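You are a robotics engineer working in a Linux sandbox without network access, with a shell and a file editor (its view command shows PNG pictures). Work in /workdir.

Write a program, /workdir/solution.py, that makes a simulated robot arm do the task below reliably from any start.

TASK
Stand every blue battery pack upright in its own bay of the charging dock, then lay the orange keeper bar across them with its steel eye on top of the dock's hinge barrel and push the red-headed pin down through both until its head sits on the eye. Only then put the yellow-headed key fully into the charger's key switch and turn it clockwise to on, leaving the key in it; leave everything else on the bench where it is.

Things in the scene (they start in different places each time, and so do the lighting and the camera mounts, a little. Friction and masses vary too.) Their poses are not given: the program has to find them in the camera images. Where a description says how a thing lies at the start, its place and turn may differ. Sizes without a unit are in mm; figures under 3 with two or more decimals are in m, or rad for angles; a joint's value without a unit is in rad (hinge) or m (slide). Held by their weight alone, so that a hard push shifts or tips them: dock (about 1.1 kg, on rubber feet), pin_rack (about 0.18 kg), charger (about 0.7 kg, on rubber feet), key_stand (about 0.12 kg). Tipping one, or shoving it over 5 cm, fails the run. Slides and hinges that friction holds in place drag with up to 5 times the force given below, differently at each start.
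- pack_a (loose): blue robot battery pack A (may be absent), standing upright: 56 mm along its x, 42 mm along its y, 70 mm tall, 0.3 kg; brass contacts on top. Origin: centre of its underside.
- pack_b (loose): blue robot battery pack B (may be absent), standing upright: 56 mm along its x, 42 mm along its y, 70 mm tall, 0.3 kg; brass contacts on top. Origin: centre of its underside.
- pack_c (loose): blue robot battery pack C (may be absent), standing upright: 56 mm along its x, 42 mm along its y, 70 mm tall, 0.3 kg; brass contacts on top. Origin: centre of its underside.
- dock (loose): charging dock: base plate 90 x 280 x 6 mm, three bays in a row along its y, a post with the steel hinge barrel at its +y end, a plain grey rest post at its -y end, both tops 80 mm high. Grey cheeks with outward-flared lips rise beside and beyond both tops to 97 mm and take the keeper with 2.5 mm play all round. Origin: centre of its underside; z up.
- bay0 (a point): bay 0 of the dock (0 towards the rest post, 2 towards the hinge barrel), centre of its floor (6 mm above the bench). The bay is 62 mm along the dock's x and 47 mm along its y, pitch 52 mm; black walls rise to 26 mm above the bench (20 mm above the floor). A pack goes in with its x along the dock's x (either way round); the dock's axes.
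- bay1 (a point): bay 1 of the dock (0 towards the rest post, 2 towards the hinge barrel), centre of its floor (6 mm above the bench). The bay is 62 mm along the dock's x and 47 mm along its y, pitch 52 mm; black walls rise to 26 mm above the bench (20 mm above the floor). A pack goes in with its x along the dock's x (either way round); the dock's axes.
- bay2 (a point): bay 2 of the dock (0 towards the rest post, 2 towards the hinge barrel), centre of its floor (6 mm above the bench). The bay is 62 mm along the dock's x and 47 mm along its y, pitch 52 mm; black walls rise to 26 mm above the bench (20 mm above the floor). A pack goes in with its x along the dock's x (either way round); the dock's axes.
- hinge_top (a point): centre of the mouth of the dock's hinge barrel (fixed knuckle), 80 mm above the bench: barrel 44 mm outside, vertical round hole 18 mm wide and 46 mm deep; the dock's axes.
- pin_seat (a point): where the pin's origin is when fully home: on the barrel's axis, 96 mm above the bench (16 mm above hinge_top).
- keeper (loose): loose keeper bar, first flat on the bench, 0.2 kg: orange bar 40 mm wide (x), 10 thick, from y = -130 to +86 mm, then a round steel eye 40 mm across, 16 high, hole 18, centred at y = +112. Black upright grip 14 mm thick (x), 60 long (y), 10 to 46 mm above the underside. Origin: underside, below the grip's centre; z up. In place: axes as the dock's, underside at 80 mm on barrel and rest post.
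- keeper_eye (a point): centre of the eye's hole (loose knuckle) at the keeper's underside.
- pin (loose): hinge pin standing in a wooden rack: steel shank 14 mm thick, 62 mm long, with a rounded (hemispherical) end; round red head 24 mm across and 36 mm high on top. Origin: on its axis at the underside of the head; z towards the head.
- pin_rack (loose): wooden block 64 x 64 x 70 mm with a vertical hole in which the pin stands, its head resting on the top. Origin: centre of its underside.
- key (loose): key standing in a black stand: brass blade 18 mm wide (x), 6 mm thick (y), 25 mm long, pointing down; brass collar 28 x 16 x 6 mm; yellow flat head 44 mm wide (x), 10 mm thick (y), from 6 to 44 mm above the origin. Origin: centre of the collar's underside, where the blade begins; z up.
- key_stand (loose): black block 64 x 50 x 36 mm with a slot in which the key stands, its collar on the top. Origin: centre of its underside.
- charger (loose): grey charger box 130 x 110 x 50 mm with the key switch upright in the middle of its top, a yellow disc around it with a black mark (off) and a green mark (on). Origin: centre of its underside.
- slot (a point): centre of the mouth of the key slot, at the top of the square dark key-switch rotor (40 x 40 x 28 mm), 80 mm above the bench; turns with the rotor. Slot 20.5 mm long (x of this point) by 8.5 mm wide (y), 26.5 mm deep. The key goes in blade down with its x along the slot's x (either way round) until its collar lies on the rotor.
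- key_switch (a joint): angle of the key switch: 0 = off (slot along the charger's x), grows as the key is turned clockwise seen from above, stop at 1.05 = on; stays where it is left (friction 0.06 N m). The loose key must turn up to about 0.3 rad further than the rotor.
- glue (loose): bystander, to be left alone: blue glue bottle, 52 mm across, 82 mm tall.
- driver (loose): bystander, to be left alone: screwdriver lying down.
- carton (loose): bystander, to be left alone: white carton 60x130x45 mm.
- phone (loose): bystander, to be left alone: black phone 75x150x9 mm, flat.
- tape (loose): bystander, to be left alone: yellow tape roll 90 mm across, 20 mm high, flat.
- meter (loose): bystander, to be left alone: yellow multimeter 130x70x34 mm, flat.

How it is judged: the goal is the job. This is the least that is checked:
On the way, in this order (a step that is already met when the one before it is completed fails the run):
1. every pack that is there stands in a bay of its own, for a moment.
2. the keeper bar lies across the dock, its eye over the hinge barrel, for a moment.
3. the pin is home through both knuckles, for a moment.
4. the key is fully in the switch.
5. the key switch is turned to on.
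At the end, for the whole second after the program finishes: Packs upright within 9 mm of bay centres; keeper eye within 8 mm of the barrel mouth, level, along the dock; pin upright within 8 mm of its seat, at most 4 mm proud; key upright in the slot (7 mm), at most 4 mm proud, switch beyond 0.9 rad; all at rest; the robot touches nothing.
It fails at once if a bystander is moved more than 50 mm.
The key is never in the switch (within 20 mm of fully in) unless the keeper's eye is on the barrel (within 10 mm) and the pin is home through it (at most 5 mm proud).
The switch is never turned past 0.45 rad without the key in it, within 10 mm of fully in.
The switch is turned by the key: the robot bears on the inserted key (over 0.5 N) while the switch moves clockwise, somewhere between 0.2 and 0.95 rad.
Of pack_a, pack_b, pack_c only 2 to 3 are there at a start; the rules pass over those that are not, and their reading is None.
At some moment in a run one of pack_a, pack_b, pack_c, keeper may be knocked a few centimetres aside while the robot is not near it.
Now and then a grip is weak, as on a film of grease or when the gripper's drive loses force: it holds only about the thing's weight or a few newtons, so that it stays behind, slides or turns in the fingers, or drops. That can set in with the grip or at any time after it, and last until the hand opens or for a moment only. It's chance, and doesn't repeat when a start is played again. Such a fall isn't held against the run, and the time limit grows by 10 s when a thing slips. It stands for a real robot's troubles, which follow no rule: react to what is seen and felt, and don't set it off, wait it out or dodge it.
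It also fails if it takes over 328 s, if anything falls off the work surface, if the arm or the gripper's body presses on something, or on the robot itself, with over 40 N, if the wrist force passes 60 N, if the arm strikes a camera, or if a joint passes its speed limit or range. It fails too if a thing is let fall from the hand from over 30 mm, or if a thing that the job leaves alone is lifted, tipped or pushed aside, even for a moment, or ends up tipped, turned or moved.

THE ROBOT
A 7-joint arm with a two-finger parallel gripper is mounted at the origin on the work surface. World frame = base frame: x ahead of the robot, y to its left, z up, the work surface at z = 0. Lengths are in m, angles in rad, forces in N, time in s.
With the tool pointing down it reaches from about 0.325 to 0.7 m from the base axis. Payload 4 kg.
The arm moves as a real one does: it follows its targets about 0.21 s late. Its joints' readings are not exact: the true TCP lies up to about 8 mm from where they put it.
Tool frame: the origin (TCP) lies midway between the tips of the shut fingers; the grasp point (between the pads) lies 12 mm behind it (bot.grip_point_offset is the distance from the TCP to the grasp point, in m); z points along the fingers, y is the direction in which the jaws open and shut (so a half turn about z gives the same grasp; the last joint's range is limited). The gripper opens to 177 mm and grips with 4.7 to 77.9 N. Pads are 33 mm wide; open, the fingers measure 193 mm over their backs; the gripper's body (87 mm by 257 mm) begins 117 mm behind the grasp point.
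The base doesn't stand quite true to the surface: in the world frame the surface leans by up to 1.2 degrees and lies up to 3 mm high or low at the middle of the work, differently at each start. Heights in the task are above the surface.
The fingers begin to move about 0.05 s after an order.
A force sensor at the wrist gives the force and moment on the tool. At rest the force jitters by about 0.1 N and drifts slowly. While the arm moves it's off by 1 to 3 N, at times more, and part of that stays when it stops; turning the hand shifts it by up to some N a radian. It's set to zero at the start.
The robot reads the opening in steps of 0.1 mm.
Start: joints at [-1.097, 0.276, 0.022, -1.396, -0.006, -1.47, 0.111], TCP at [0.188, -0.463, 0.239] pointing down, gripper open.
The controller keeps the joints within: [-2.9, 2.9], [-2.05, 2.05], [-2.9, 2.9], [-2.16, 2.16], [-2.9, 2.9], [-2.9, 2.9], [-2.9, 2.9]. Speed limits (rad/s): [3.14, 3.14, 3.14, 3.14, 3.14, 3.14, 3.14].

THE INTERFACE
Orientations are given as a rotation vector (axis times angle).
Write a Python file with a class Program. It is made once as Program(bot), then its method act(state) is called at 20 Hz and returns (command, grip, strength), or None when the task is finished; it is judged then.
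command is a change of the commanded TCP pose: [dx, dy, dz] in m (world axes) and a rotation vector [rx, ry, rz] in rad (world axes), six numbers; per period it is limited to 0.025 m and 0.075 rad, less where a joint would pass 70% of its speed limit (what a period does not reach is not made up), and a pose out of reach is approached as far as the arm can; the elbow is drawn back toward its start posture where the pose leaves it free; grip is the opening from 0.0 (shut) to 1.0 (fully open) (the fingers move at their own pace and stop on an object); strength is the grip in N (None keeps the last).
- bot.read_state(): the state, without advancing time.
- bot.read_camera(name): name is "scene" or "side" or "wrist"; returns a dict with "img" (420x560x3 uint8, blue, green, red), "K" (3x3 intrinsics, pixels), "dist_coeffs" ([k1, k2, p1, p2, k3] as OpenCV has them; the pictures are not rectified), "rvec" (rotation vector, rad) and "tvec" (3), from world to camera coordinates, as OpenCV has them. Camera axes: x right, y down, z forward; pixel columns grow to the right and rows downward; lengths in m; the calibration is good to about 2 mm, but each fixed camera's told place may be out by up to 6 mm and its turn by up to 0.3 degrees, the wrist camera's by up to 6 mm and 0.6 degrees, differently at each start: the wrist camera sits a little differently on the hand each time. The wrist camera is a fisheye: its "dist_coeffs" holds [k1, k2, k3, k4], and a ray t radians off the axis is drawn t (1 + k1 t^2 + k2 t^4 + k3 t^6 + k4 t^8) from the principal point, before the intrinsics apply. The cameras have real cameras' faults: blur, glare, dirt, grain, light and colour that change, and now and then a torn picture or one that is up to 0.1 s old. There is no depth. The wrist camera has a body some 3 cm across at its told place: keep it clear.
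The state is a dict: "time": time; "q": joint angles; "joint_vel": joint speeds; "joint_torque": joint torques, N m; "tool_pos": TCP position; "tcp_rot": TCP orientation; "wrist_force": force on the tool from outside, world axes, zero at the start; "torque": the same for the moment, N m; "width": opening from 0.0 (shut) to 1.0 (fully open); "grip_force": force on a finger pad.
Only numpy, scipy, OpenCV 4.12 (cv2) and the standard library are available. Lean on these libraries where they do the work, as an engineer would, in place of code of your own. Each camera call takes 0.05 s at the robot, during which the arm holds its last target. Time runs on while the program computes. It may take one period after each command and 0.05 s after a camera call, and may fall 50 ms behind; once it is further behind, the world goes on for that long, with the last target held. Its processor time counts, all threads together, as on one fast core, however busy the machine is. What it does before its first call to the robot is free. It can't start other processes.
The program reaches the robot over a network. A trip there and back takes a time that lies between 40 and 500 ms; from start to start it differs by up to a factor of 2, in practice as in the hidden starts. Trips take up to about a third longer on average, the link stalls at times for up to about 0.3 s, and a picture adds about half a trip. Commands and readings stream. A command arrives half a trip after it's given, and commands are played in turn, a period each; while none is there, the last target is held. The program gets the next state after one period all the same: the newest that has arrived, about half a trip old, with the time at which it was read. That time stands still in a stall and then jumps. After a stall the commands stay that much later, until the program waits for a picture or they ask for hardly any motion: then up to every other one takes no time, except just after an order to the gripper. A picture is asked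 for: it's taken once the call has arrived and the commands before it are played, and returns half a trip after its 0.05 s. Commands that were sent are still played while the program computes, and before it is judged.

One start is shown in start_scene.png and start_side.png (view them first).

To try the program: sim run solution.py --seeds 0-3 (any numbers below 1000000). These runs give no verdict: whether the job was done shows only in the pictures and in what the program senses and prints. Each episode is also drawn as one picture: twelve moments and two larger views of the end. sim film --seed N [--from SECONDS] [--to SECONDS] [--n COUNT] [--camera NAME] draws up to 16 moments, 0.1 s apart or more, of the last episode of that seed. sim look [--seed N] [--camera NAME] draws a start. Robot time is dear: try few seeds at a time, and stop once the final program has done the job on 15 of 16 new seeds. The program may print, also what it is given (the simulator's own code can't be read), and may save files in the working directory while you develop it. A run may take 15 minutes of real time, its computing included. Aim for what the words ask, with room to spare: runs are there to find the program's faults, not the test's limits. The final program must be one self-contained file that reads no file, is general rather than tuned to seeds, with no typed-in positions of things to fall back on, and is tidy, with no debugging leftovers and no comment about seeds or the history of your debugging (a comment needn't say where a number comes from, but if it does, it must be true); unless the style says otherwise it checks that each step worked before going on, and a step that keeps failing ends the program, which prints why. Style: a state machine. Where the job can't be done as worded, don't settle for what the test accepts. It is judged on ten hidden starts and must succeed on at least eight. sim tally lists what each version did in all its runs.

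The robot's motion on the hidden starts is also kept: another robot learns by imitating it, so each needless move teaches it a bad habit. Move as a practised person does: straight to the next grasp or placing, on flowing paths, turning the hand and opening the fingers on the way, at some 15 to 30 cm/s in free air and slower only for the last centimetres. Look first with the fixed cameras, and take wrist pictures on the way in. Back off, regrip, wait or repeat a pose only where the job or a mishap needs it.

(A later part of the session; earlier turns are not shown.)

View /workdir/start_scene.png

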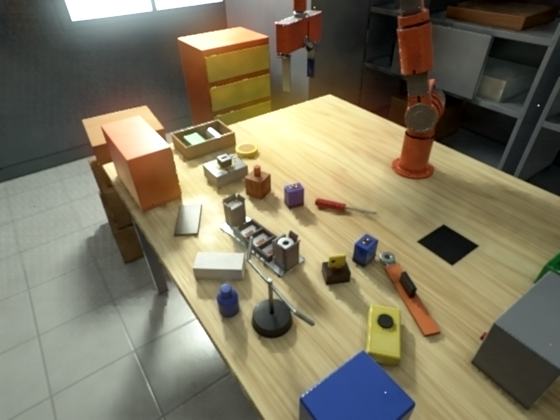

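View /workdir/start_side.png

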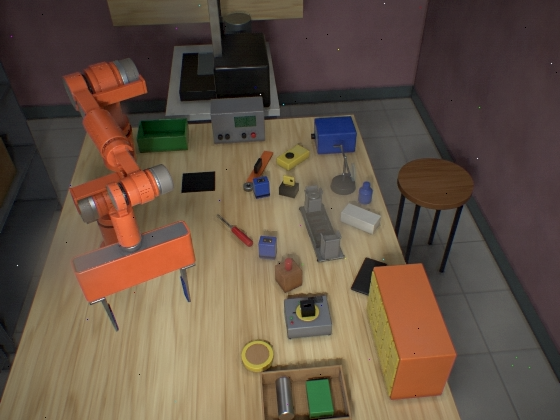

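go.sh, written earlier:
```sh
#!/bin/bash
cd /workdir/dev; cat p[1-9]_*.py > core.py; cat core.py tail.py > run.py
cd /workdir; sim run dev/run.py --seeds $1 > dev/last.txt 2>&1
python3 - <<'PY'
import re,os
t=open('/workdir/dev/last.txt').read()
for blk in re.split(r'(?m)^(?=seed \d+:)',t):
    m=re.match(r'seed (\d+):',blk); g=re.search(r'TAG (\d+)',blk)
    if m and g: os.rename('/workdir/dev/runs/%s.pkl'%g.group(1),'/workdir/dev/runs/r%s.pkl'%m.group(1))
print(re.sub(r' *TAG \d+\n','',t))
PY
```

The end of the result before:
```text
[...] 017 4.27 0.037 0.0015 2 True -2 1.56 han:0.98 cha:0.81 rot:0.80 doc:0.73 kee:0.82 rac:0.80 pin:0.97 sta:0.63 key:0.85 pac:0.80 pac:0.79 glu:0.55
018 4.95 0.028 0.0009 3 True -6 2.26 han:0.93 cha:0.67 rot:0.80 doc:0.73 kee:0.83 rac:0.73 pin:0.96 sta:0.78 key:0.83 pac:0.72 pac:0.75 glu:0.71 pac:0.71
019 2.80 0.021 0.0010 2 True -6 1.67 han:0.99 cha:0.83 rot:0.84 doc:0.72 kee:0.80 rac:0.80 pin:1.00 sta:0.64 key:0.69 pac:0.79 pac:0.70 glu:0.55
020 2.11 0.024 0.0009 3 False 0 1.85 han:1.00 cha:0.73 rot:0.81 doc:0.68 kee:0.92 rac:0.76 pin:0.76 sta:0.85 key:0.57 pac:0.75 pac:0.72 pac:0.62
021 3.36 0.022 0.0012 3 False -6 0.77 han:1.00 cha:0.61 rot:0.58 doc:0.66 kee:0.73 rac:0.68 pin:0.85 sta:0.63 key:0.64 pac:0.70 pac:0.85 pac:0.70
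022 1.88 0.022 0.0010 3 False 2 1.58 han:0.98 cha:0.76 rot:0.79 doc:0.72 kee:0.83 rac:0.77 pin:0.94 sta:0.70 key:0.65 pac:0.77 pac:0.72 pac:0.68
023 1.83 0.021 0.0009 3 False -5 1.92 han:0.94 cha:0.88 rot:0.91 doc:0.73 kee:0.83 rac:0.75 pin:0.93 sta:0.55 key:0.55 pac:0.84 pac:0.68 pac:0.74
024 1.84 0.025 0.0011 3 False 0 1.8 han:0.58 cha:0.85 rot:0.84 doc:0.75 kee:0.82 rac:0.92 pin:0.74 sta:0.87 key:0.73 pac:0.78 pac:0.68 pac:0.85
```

```bash
cd /workdir/dev; python3 - <<'EOF'
s=open('p7_job.py').read()
i=s.index("                    turning = abs(wrist"); j=s.index("                    cost += max(")
s=s[:i]+"                    turning = abs(hand_turn(a, b)) / TURN_RATE\n"+s[j:]
s=s.replace("15 if kind","30 if kind").replace("np.arange(0, 360, 15)","np.arange(0, 360, 30)")
open('p7_job.py','w').write(s)
EOF
time ./go.sh 1; python3 rep.py 1
```

```text
seed 1: ran (61.96 s, 0.9 s of it while the program computed)
  peaks (forces smoothed over 0.04 s; joint_speed as a share of its limit): {'wrist_N': 20.32, 'joint_speed': 0.51}
  printed:
      11.1 s  the pack is in place
      19.3 s  the pack is in place
      27.7 s  the pack is in place
      37.8 s  the keeper is in place
      47.5 s  the pin is in place
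      59.5 s  the key is in place
      60.5 s  done; the switch is at 1.03 rad
seed 1 drawn, picture: /workdir/pics/film_27_1.png
1 run

   0.9 >> survey  w=177.0
   1.8 >> approach pack w=177.0
   4.6 look#3 hand:1.00 charger:0.95 rotor:0.97 stand:0.97 key:0.84 pack:0.86 play [-0.11 -0.34 -0.19] creep [ 0.57 -0.9  -1.07]
   4.6 >> grasp pack w=80.0
   6.4 >> carry pack w=55.7
   8.2 >> align pack w=55.7
   8.8 look#4 hand:1.00 dock:0.90 pack:0.87 pack:0.95 play [ 0.19 -0.38 -0.8 ] creep [ 0.   -0.52 -1.46]
   8.8 inhand [-0.41  1.41 -3.26] [-1.16 -0.65  0.38] q0.94
   8.8 >> insert pack w=55.7
  10.5 reached -0.001796029551750071
  10.5 >> release pack w=55.7
  11.1 look#5 hand:0.77 dock:0.93 pack:0.89 pack:1.00 play [ 0.16 -0.35 -0.82] creep [-0.22  0.08 -0.29]
  11.1 placed [-1.1  -1.01 -1.27] [-1.84  0.38 -0.24] q0.85
  11.1 NOTE the pack is in place
  11.1 >> approach pack w=72.0
  13.2 look#6 hand:1.00 dock:0.91 pack:0.83 pack:0.84 pack:0.98 play [-0.25  0.07 -0.42] creep [-0.74 -0.23 -0.49]
  13.2 >> grasp pack w=80.0
  14.6 >> carry pack w=56.0
  16.4 >> align pack w=56.0
  16.9 look#7 hand:1.00 dock:0.82 pack:0.98 pack:0.83 play [ 0.17 -0.22 -0.33] creep [ 0.3  -0.67 -1.09]
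  16.9 inhand [-0.41  2.52 -8.43] [-0.43 -0.54  0.08] q0.99
  16.9 >> insert pack w=56.0
  18.7 reached -0.0008285713760628274
  18.7 >> release pack w=56.0
  19.3 look#8 hand:0.83 dock:0.85 pack:0.99 pack:0.80 play [ 0.15 -0.15 -0.39] creep [ 0.02 -0.04 -0.  ]
  19.3 placed [ 0.58  0.93 -2.72] [ 0.74 -0.67  0.81] q0.98
  19.3 NOTE the pack is in place
  19.3 >> approach pack w=72.0
  21.6 look#9 hand:0.97 dock:0.83 pack:0.98 pack:0.86 pack:0.89 play [-0.64  0.1   0.13] creep [-0.74 -0.86 -0.43]
  21.6 >> grasp pack w=80.0
  23.0 >> carry pack w=55.8
  24.8 >> align pack w=55.8
  25.3 look#10 hand:0.97 dock:0.87 pack:0.66 play [ 0.2  -0.18 -0.11] creep [ 0.14 -0.05 -1.2 ]
  25.3 inhand [ 0.15  0.38 -0.99] [-0.1   0.06 -0.25] q0.91
  25.3 >> insert pack w=55.8
  27.1 reached -0.0011565330661725643
  27.1 >> release pack w=55.8
  27.7 look#11 hand:0.73 dock:0.89 play [-0.12 -0.05  0.09] creep [-0.09  0.07 -0.16]
  27.7 placed [-0.88  0.54 -2.61] [-0.73 -0.69 -0.29] q0.82
  27.7 NOTE the pack is in place
  27.7 >> approach keeper w=72.0
  30.7 look#12 hand:1.00 keeper:0.96 rack:0.93 pin:0.84 play [-0.11  0.05 -0.09] creep [-1.19 -0.14 -1.17]
  30.7 >> grasp keeper w=38.0
  32.0 >> carry keeper w=13.9
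  34.8 >> align keeper w=13.9
  35.3 look#13 hand:1.00 dock:0.88 rack:0.97 pin:1.00 pack:1.00 play [-0.59  0.9  -0.43] creep [ 0.54  0.99 -0.07]
  35.3 inhand [-0.37 -0.3   4.08] [-1.62 -0.57  0.02] q0.98
  35.3 >> insert keeper w=13.9
  37.2 reached -0.000278701703327323
  37.2 >> release keeper w=13.9
  37.8 look#14 hand:0.97 dock:0.91 rack:0.94 pin:0.97 pack:0.83 play [-0.48  0.76 -0.23] creep [1.23 0.14 1.07]
  37.8 placed [1.29 2.5  0.52] [-0.4  -0.65  0.  ] q0.98
  37.8 NOTE the keeper is in place
  37.8 >> approach pin w=30.0
  40.2 look#15 hand:0.97 dock:0.84 rack:1.00 pin:0.91 play [ 0.02  0.28 -0.12] creep [-0.02 -0.96 -1.23]
  40.2 >> grasp pin w=48.0
  41.5 >> carry pin w=23.4
  43.0 >> align pin w=23.4
  43.5 look#16 hand:0.97 dock:0.85 keeper:1.00 rack:1.00 play [-0.45  0.34 -0.2 ] creep [ 0.33 -0.66 -0.01]
  43.5 inhand [-0.6  -0.77 -1.68] [-0.18  0.06  0.  ] q0.96
  43.5 >> insert pin w=23.4
  46.9 reached -0.0007891370121469124
  46.9 >> release pin w=23.4
  47.5 look#17 hand:0.85 dock:0.96 keeper:0.81 rack:1.00 play [ 0.14  1.37 -0.65] creep [-0.05  0.04 -0.09]
  47.5 placed [ 0.29 -0.64 -0.97] [ 1.18 -0.86  0.04] q0.92
  47.5 NOTE the pin is in place
  47.5 >> approach key w=39.9
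  51.1 look#18 hand:1.00 charger:0.98 rotor:0.94 stand:1.00 key:0.92 play [-0.23  0.75 -0.37] creep [-0.75  0.08 -1.75]
  51.1 >> grasp key w=34.0
  52.5 >> carry key w=9.9
  54.0 >> align key w=9.9
  54.6 look#19 hand:1.00 charger:1.00 rotor:0.95 pack:0.86 play [ 0.52 -0.13  0.44] creep [ 0.62 -0.57 -0.02]
  54.6 inhand None
  54.6 >> insert key w=9.9
  56.5 reached 0.0003602660443313368
  56.5 >> turn key w=9.9
  58.9 >> release key w=9.9
  59.5 look#20 hand:0.97 charger:0.97 rotor:0.83 stand:1.00 play [ 0.38 -0.84  0.27] creep [ 0.   -1.05  1.3 ]
  59.5 placed [0.75 0.56 2.31] [-0.79  0.56  0.2 ] q0.91
  59.5 NOTE the key is in place
  59.5 >> finish key w=25.9
  60.5 NOTE done; the switch is at 1.03 rad
  60.5 >>  key w=26.0

real	3m45.810s
user	0m0.167s
sys	0m0.074s
```

View /workdir/pics/film_27_1.png

```bash
cd /workdir/dev; python3 rep.py 1 4 7 8 13 14 16 18 19 20; cat > sig.py <<'EOF'
from lib import *
d=pickle.load(open('runs/r%s.pkl'%sys.argv[1],'rb')); a,b=map(float,sys.argv[2:4]); k=int(sys.argv[4]) if len(sys.argv)>4 else 1
np.set_printoptions(precision=1,floatmode='fixed')
for s in [s for s in d['log'] if a<=s['time']<=b][::k]:
    R=Rot.from_rotvec(s['tcp_rot']).as_matrix(); yaw=lambda R:np.arctan2(R[0,1],-R[1,1])
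    print('%.2f'%s['time'],s['where'][:5],s['tool_pos']*1000,'err',(s['tool_pos']-s['sent'][:3,3])*1000,'yaw %.3f %.3f'%(yaw(R),yaw(s['sent'])),'F',s['wrist_force'],'Mz %.3f w %.1f g %.1f'%(s['torque'][2],s['width']*177,s['grip_force']))
EOF
python3 sig.py 1 54.2 59.6 2; python3 sig.py 1 4.4 7.2 2
```

View /workdir/dev/v.png

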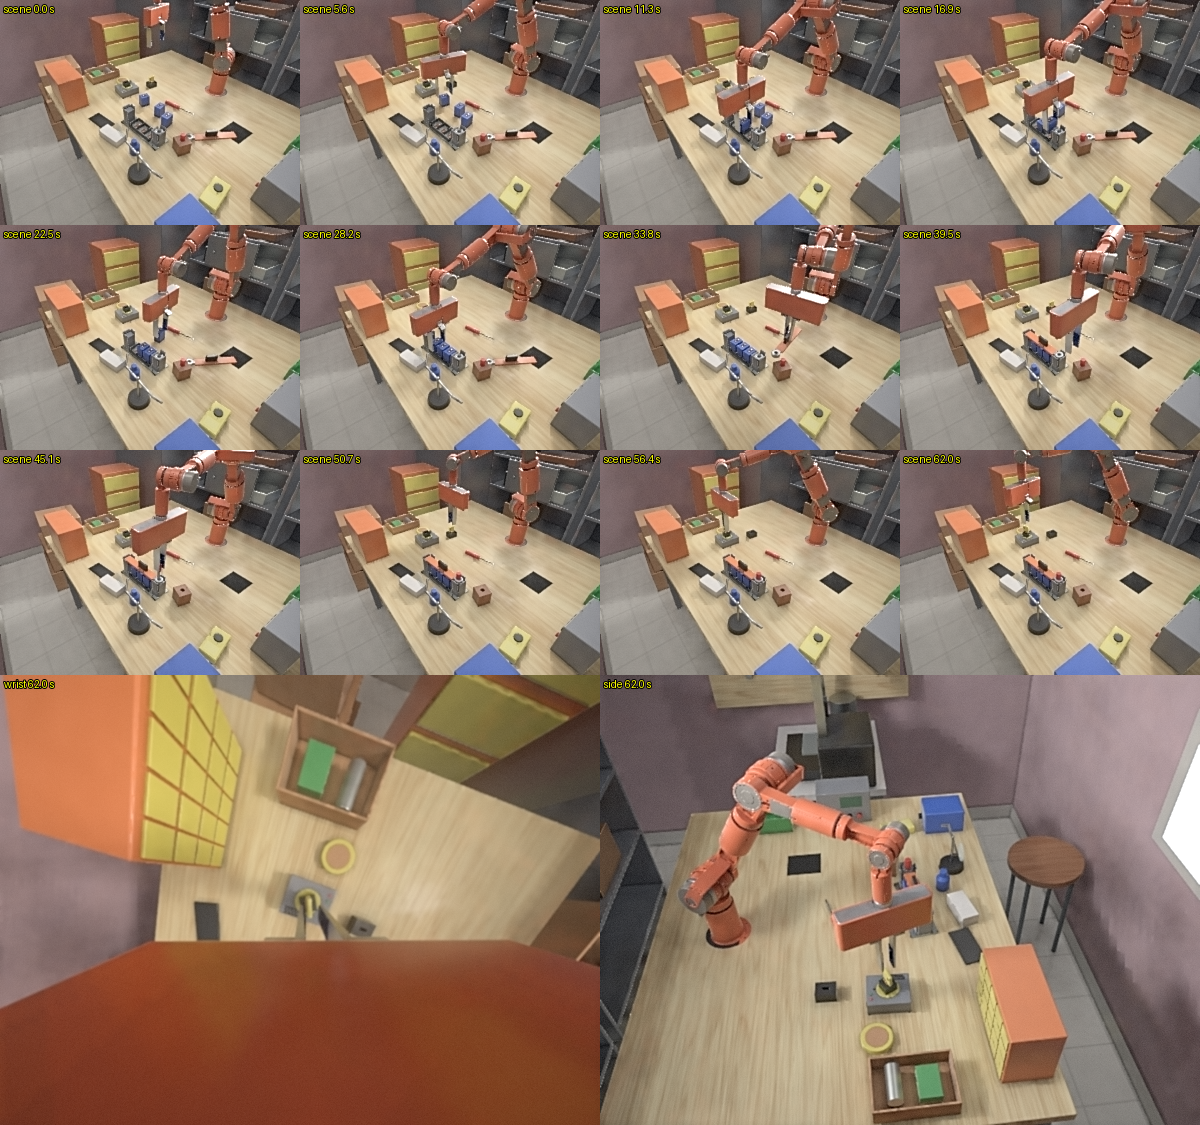

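```text
54.23 inser [ 511.8 -335.5  133.5] err [-5.6  2.2  0.5] yaw -0.048 -0.051 F [ 1.7  3.9 -0.0] Mz 0.063 w 9.9 g 35.0
54.67 inser [ 517.6 -337.7  133.7] err [ 0.2 -0.9  4.4] yaw -0.051 -0.050 F [ 1.5  3.4 -0.6] Mz 0.060 w 9.9 g 35.0
54.77 inser [ 517.8 -337.6  133.7] err [ 0.4 -1.3 10.4] yaw -0.051 -0.049 F [ 1.8  3.4 -0.8] Mz 0.061 w 9.9 g 35.0
54.87 inser [ 517.9 -337.6  133.6] err [ 0.6 -1.3 14.6] yaw -0.051 -0.049 F [ 1.6  3.3 -0.7] Mz 0.064 w 9.9 g 35.0
54.96 inser [ 518.1 -337.5  133.4] err [ 0.8 -1.2 16.5] yaw -0.050 -0.049 F [ 1.6  3.5 -0.8] Mz 0.066 w 9.9 g 35.0
55.07 inser [ 519.0 -337.4  131.2] err [ 1.8 -1.1 15.8] yaw -0.049 -0.049 F [ 1.1  3.5 -0.1] Mz 0.063 w 9.9 g 35.0
55.17 inser [ 518.9 -336.7  126.2] err [ 1.7 -0.4 12.2] yaw -0.049 -0.049 F [ 1.1  3.7 -0.9] Mz 0.068 w 9.9 g 35.0
55.27 inser [ 518.4 -336.3  121.6] err [1.2 0.0 9.2] yaw -0.048 -0.049 F [ 1.9  3.6 -0.4] Mz 0.060 w 9.9 g 35.0
55.37 inser [ 518.2 -336.1  118.6] err [1.0 0.2 7.7] yaw -0.048 -0.049 F [ 1.4  3.6 -0.6] Mz 0.064 w 9.9 g 35.0
55.47 inser [ 518.1 -336.1  116.5] err [0.9 0.2 7.8] yaw -0.048 -0.049 F [ 1.6  3.5 -0.5] Mz 0.064 w 9.9 g 35.0
55.57 inser [ 518.0 -336.1  114.8] err [ 1.0  0.2 11.3] yaw -0.048 -0.049 F [ 1.7  3.8 -0.4] Mz 0.063 w 9.9 g 35.0
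55.67 inser [ 518.0 -336.1  113.2] err [ 1.0  0.2 15.9] yaw -0.048 -0.049 F [ 1.5  3.7 -0.1] Mz 0.065 w 9.9 g 35.0
55.77 inser [ 518.0 -336.1  111.6] err [ 1.1  0.2 18.2] yaw -0.048 -0.049 F [ 1.3  3.2 -0.2] Mz 0.066 w 9.9 g 35.0
55.87 inser [ 518.0 -336.2  109.3] err [ 1.1  0.1 17.6] yaw -0.048 -0.049 F [ 1.3  3.5 -0.0] Mz 0.060 w 9.9 g 35.0
55.97 inser [ 517.9 -336.1  105.1] err [ 1.0  0.1 14.9] yaw -0.048 -0.049 F [ 1.6  3.7 -0.5] Mz 0.056 w 9.9 g 35.0
56.07 inser [ 517.7 -336.0  100.0] err [ 0.8  0.3 11.3] yaw -0.048 -0.049 F [ 1.6  3.7 -0.5] Mz 0.070 w 9.9 g 35.0
56.17 inser [ 517.6 -335.9   95.8] err [0.7 0.4 7.4] yaw -0.048 -0.049 F [ 1.3  3.4 -0.5] Mz 0.068 w 9.9 g 35.0
56.26 inser [ 517.6 -336.0   93.3] err [0.7 0.4 4.9] yaw -0.048 -0.049 F [ 1.9  3.1 -0.8] Mz 0.059 w 9.9 g 35.0
56.37 inser [ 517.6 -336.0   91.9] err [0.7 0.3 3.5] yaw -0.048 -0.049 F [1.4 4.2 4.6] Mz 0.065 w 9.9 g 35.0
56.47 inser [ 517.6 -336.0   91.8] err [ 0.7  0.3 -0.0] yaw -0.048 -0.049 F [ 1.0  4.5 11.3] Mz 0.050 w 9.9 g 35.0
56.57 turn [ 517.6 -336.1   91.7] err [ 0.7  0.3 -0.1] yaw -0.047 -0.051 F [ 0.3  4.9 15.3] Mz 0.048 w 9.9 g 35.0
56.67 turn [ 517.7 -336.1   91.6] err [ 0.7  0.3 -0.1] yaw -0.047 -0.064 F [-0.1  5.4 17.8] Mz 0.047 w 9.9 g 35.0
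56.76 turn [ 517.7 -336.1   91.6] err [ 0.8  0.2 -0.2] yaw -0.047 -0.097 F [-0.7  5.7 19.5] Mz 0.050 w 9.9 g 35.0
56.87 turn [ 517.8 -336.2   91.6] err [ 0.8  0.2 -0.2] yaw -0.047 -0.154 F [-0.8  5.8 19.9] Mz 0.057 w 9.9 g 35.0
56.97 turn [ 517.7 -336.1   91.6] err [ 0.8  0.2 -0.1] yaw -0.047 -0.226 F [ 0.2  5.0 18.1] Mz 0.062 w 9.9 g 35.0
57.07 turn [ 517.7 -336.1   91.7] err [ 0.8  0.2 -0.1] yaw -0.050 -0.304 F [ 0.9  4.4 17.6] Mz 0.095 w 9.9 g 35.0
57.17 turn [ 517.7 -336.2   91.7] err [ 0.7  0.1 -0.1] yaw -0.076 -0.383 F [ 1.1  4.5 13.9] Mz 0.089 w 9.9 g 35.0
57.27 turn [ 517.5 -336.2   91.8] err [0.6 0.1 0.0] yaw -0.121 -0.461 F [1.7 4.4 7.2] Mz 0.077 w 9.9 g 35.0
57.37 turn [ 517.4 -335.9   91.8] err [0.5 0.4 0.1] yaw -0.183 -0.540 F [2.2 4.4 7.3] Mz 0.072 w 9.9 g 35.0
57.47 turn [ 517.4 -335.6   91.8] err [0.5 0.6 0.1] yaw -0.252 -0.618 F [1.6 2.8 7.3] Mz 0.130 w 9.9 g 35.0
57.56 turn [ 517.5 -335.6   91.8] err [0.5 0.7 0.1] yaw -0.321 -0.696 F [1.5 3.1 6.9] Mz 0.127 w 9.9 g 35.0
57.67 turn [ 517.5 -335.5   91.8] err [0.5 0.7 0.1] yaw -0.404 -0.775 F [2.1 2.3 7.1] Mz 0.122 w 9.9 g 35.0
57.76 turn [ 517.5 -335.5   91.8] err [0.5 0.7 0.1] yaw -0.475 -0.853 F [1.9 2.7 7.3] Mz 0.115 w 9.9 g 35.0
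57.87 turn [ 517.6 -335.5   91.8] err [0.5 0.8 0.1] yaw -0.560 -0.932 F [1.7 2.1 6.8] Mz 0.119 w 9.9 g 35.0
57.97 turn [ 517.6 -335.4   91.8] err [0.6 0.8 0.1] yaw -0.638 -1.010 F [1.0 2.4 7.3] Mz 0.103 w 9.9 g 35.0
58.07 turn [ 517.6 -335.4   91.7] err [0.6 0.8 0.1] yaw -0.717 -1.088 F [1.0 1.7 7.3] Mz 0.099 w 9.9 g 35.0
58.17 turn [ 517.7 -335.3   91.7] err [0.6 0.8 0.1] yaw -0.795 -1.161 F [1.1 1.2 6.9] Mz 0.102 w 9.9 g 35.0
58.27 turn [ 517.8 -335.3   91.7] err [0.7 0.8 0.1] yaw -0.874 -1.217 F [1.2 2.1 6.6] Mz 0.102 w 9.9 g 35.0
58.37 turn [ 517.8 -335.3   91.7] err [0.7 0.9 0.1] yaw -0.952 -1.250 F [0.9 1.3 7.5] Mz 0.089 w 9.9 g 35.0
58.47 turn [ 517.8 -335.2   91.7] err [0.7 0.9 0.1] yaw -1.029 -1.263 F [0.1 0.4 7.4] Mz 0.083 w 9.9 g 35.0
58.57 turn [ 517.9 -335.2   91.7] err [0.8 0.9 0.0] yaw -1.101 -1.265 F [ 0.9 -0.0  7.4] Mz 0.081 w 9.9 g 35.0
58.67 turn [ 517.9 -335.2   91.7] err [0.8 0.9 0.0] yaw -1.162 -1.265 F [0.9 0.0 7.6] Mz 0.078 w 9.9 g 35.0
58.77 turn [ 518.0 -335.2   91.7] err [0.9 0.9 0.0] yaw -1.204 -1.265 F [0.8 0.5 7.2] Mz 0.067 w 9.9 g 35.0
58.87 turn [ 518.0 -335.2   91.7] err [0.9 0.9 0.0] yaw -1.230 -1.265 F [0.3 0.2 7.3] Mz 0.064 w 9.9 g 35.0
58.96 relea [ 518.0 -335.2   91.6] err [ 0.9  0.9 -0.0] yaw -1.242 -1.265 F [ 0.1  0.5 10.3] Mz 0.064 w 9.9 g 35.0
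59.06 relea [ 518.1 -335.2   91.6] err [ 1.0  0.9 -0.1] yaw -1.247 -1.265 F [-1.2  1.3 15.5] Mz 0.051 w 9.9 g 35.0
59.16 finis [ 518.1 -335.3   91.6] err [1.3 0.8 1.6] yaw -1.249 -1.262 F [-2.3  1.8 13.9] Mz 0.048 w 9.9 g 35.0
4.62 grasp [ 502.4 -159.7   89.2] err [-0.0 -1.5 -0.1] yaw -1.742 -1.741 F [-1.5 -0.5  0.1] Mz -0.025 w 80.0 g 0.0
4.72 grasp [ 502.5 -159.5   88.9] err [-0.2 -6.8  1.6] yaw -1.742 -1.741 F [-1.5 -0.4 -0.0] Mz -0.028 w 80.0 g 0.0
4.82 grasp [ 502.5 -159.4   88.8] err [ -0.4 -10.5   6.5] yaw -1.742 -1.741 F [-1.4 -0.2  0.1] Mz -0.016 w 80.0 g 0.0
4.92 grasp [ 502.6 -159.4   88.7] err [ -0.3 -10.7  11.6] yaw -1.743 -1.741 F [-1.5 -0.4  0.1] Mz -0.025 w 80.0 g 0.0
5.02 grasp [ 502.5 -158.9   88.4] err [ -0.4 -10.2  13.2] yaw -1.744 -1.741 F [-1.5 -1.5  0.6] Mz -0.010 w 80.0 g 0.0
5.12 grasp [ 502.5 -154.5   86.9] err [-0.3 -5.8 12.0] yaw -1.742 -1.741 F [-1.4 -0.2  0.3] Mz -0.014 w 80.0 g 0.0
5.21 grasp [ 504.4 -150.8   84.5] err [ 1.9 -2.1 12.0] yaw -1.741 -1.741 F [-1.0 -0.2  0.4] Mz -0.016 w 80.0 g 0.0
5.32 grasp [ 506.1 -147.8   79.8] err [ 3.9  1.0 14.6] yaw -1.738 -1.741 F [-1.5 -0.3  0.3] Mz -0.019 w 80.0 g 0.0
5.42 grasp [ 504.9 -147.2   76.8] err [ 2.8  1.5 22.7] yaw -1.739 -1.741 F [-1.4 -0.7 -0.3] Mz -0.016 w 80.0 g 0.0
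5.52 grasp [ 504.2 -147.6   75.0] err [ 2.2  1.1 32.8] yaw -1.741 -1.741 F [-1.4 -0.4  0.5] Mz -0.021 w 80.0 g 0.0
5.62 grasp [ 503.8 -147.8   72.1] err [ 1.8  0.8 39.4] yaw -1.741 -1.741 F [-1.8 -0.2  0.4] Mz -0.026 w 80.0 g 0.0
5.72 grasp [ 503.3 -147.9   65.9] err [ 1.4  0.7 38.0] yaw -1.741 -1.741 F [-1.9 -0.5 -0.2] Mz -0.020 w 80.0 g 0.0
5.82 grasp [ 502.9 -147.9   56.7] err [ 0.9  0.8 29.6] yaw -1.741 -1.741 F [-1.8 -0.3 -0.3] Mz -0.021 w 80.0 g 0.0
5.92 grasp [ 502.6 -147.8   46.1] err [ 0.6  0.8 19.1] yaw -1.741 -1.741 F [-2.0  0.0 -0.4] Mz -0.023 w 80.0 g 0.0
6.02 grasp [ 502.2 -147.8   36.9] err [0.3 0.9 9.9] yaw -1.741 -1.741 F [-1.3  0.1 -0.6] Mz -0.019 w 80.0 g 0.0
6.12 grasp [ 502.1 -148.0   31.0] err [0.1 0.7 4.0] yaw -1.742 -1.741 F [-1.5 -0.1 -0.5] Mz -0.019 w 79.7 g 0.0
6.22 grasp [ 502.1 -148.4   28.3] err [0.2 0.3 1.2] yaw -1.742 -1.741 F [-1.7 -0.1  0.2] Mz -0.024 w 66.2 g 0.0
6.32 grasp [ 502.3 -148.6   27.6] err [0.3 0.0 0.5] yaw -1.743 -1.741 F [-1.8  0.0  3.3] Mz -0.035 w 55.7 g 25.0
6.42 carry [ 502.3 -148.6   27.5] err [0.2 0.1 0.3] yaw -1.743 -1.741 F [-1.5 -0.3  6.7] Mz -0.091 w 55.7 g 25.0
6.52 carry [ 502.3 -148.6   27.5] err [ 0.2  0.1 -2.6] yaw -1.742 -1.741 F [-1.1 -0.4  8.4] Mz -0.080 w 55.7 g 25.0
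6.62 carry [ 502.3 -148.6   27.5] err [  0.1   0.2 -11.8] yaw -1.742 -1.741 F [-0.8 -0.3  9.7] Mz -0.085 w 55.7 g 25.0
6.72 carry [ 502.3 -148.6   27.5] err [ -0.8  -0.8 -27.4] yaw -1.742 -1.740 F [-0.6 -0.3 10.9] Mz -0.093 w 55.7 g 25.0
6.82 carry [ 502.3 -148.6   27.5] err [ -5.5  -7.0 -45.6] yaw -1.742 -1.731 F [-0.7 -0.4  7.9] Mz -0.063 w 55.7 g 25.0
6.92 carry [ 501.5 -148.3   27.6] err [-16.6 -20.5 -63.9] yaw -1.742 -1.710 F [-0.7 -0.2 -2.9] Mz -0.021 w 55.7 g 25.0
7.02 carry [ 496.9 -147.2   31.8] err [-35.5 -38.4 -77.9] yaw -1.743 -1.682 F [-2.9 -0.6 -5.3] Mz -0.016 w 55.7 g 25.0
7.11 carry [ 499.6 -146.8   43.8] err [-47.7 -58.1 -81.6] yaw -1.741 -1.653 F [-2.0  0.5 -3.7] Mz -0.022 w 55.7 g 25.0
```

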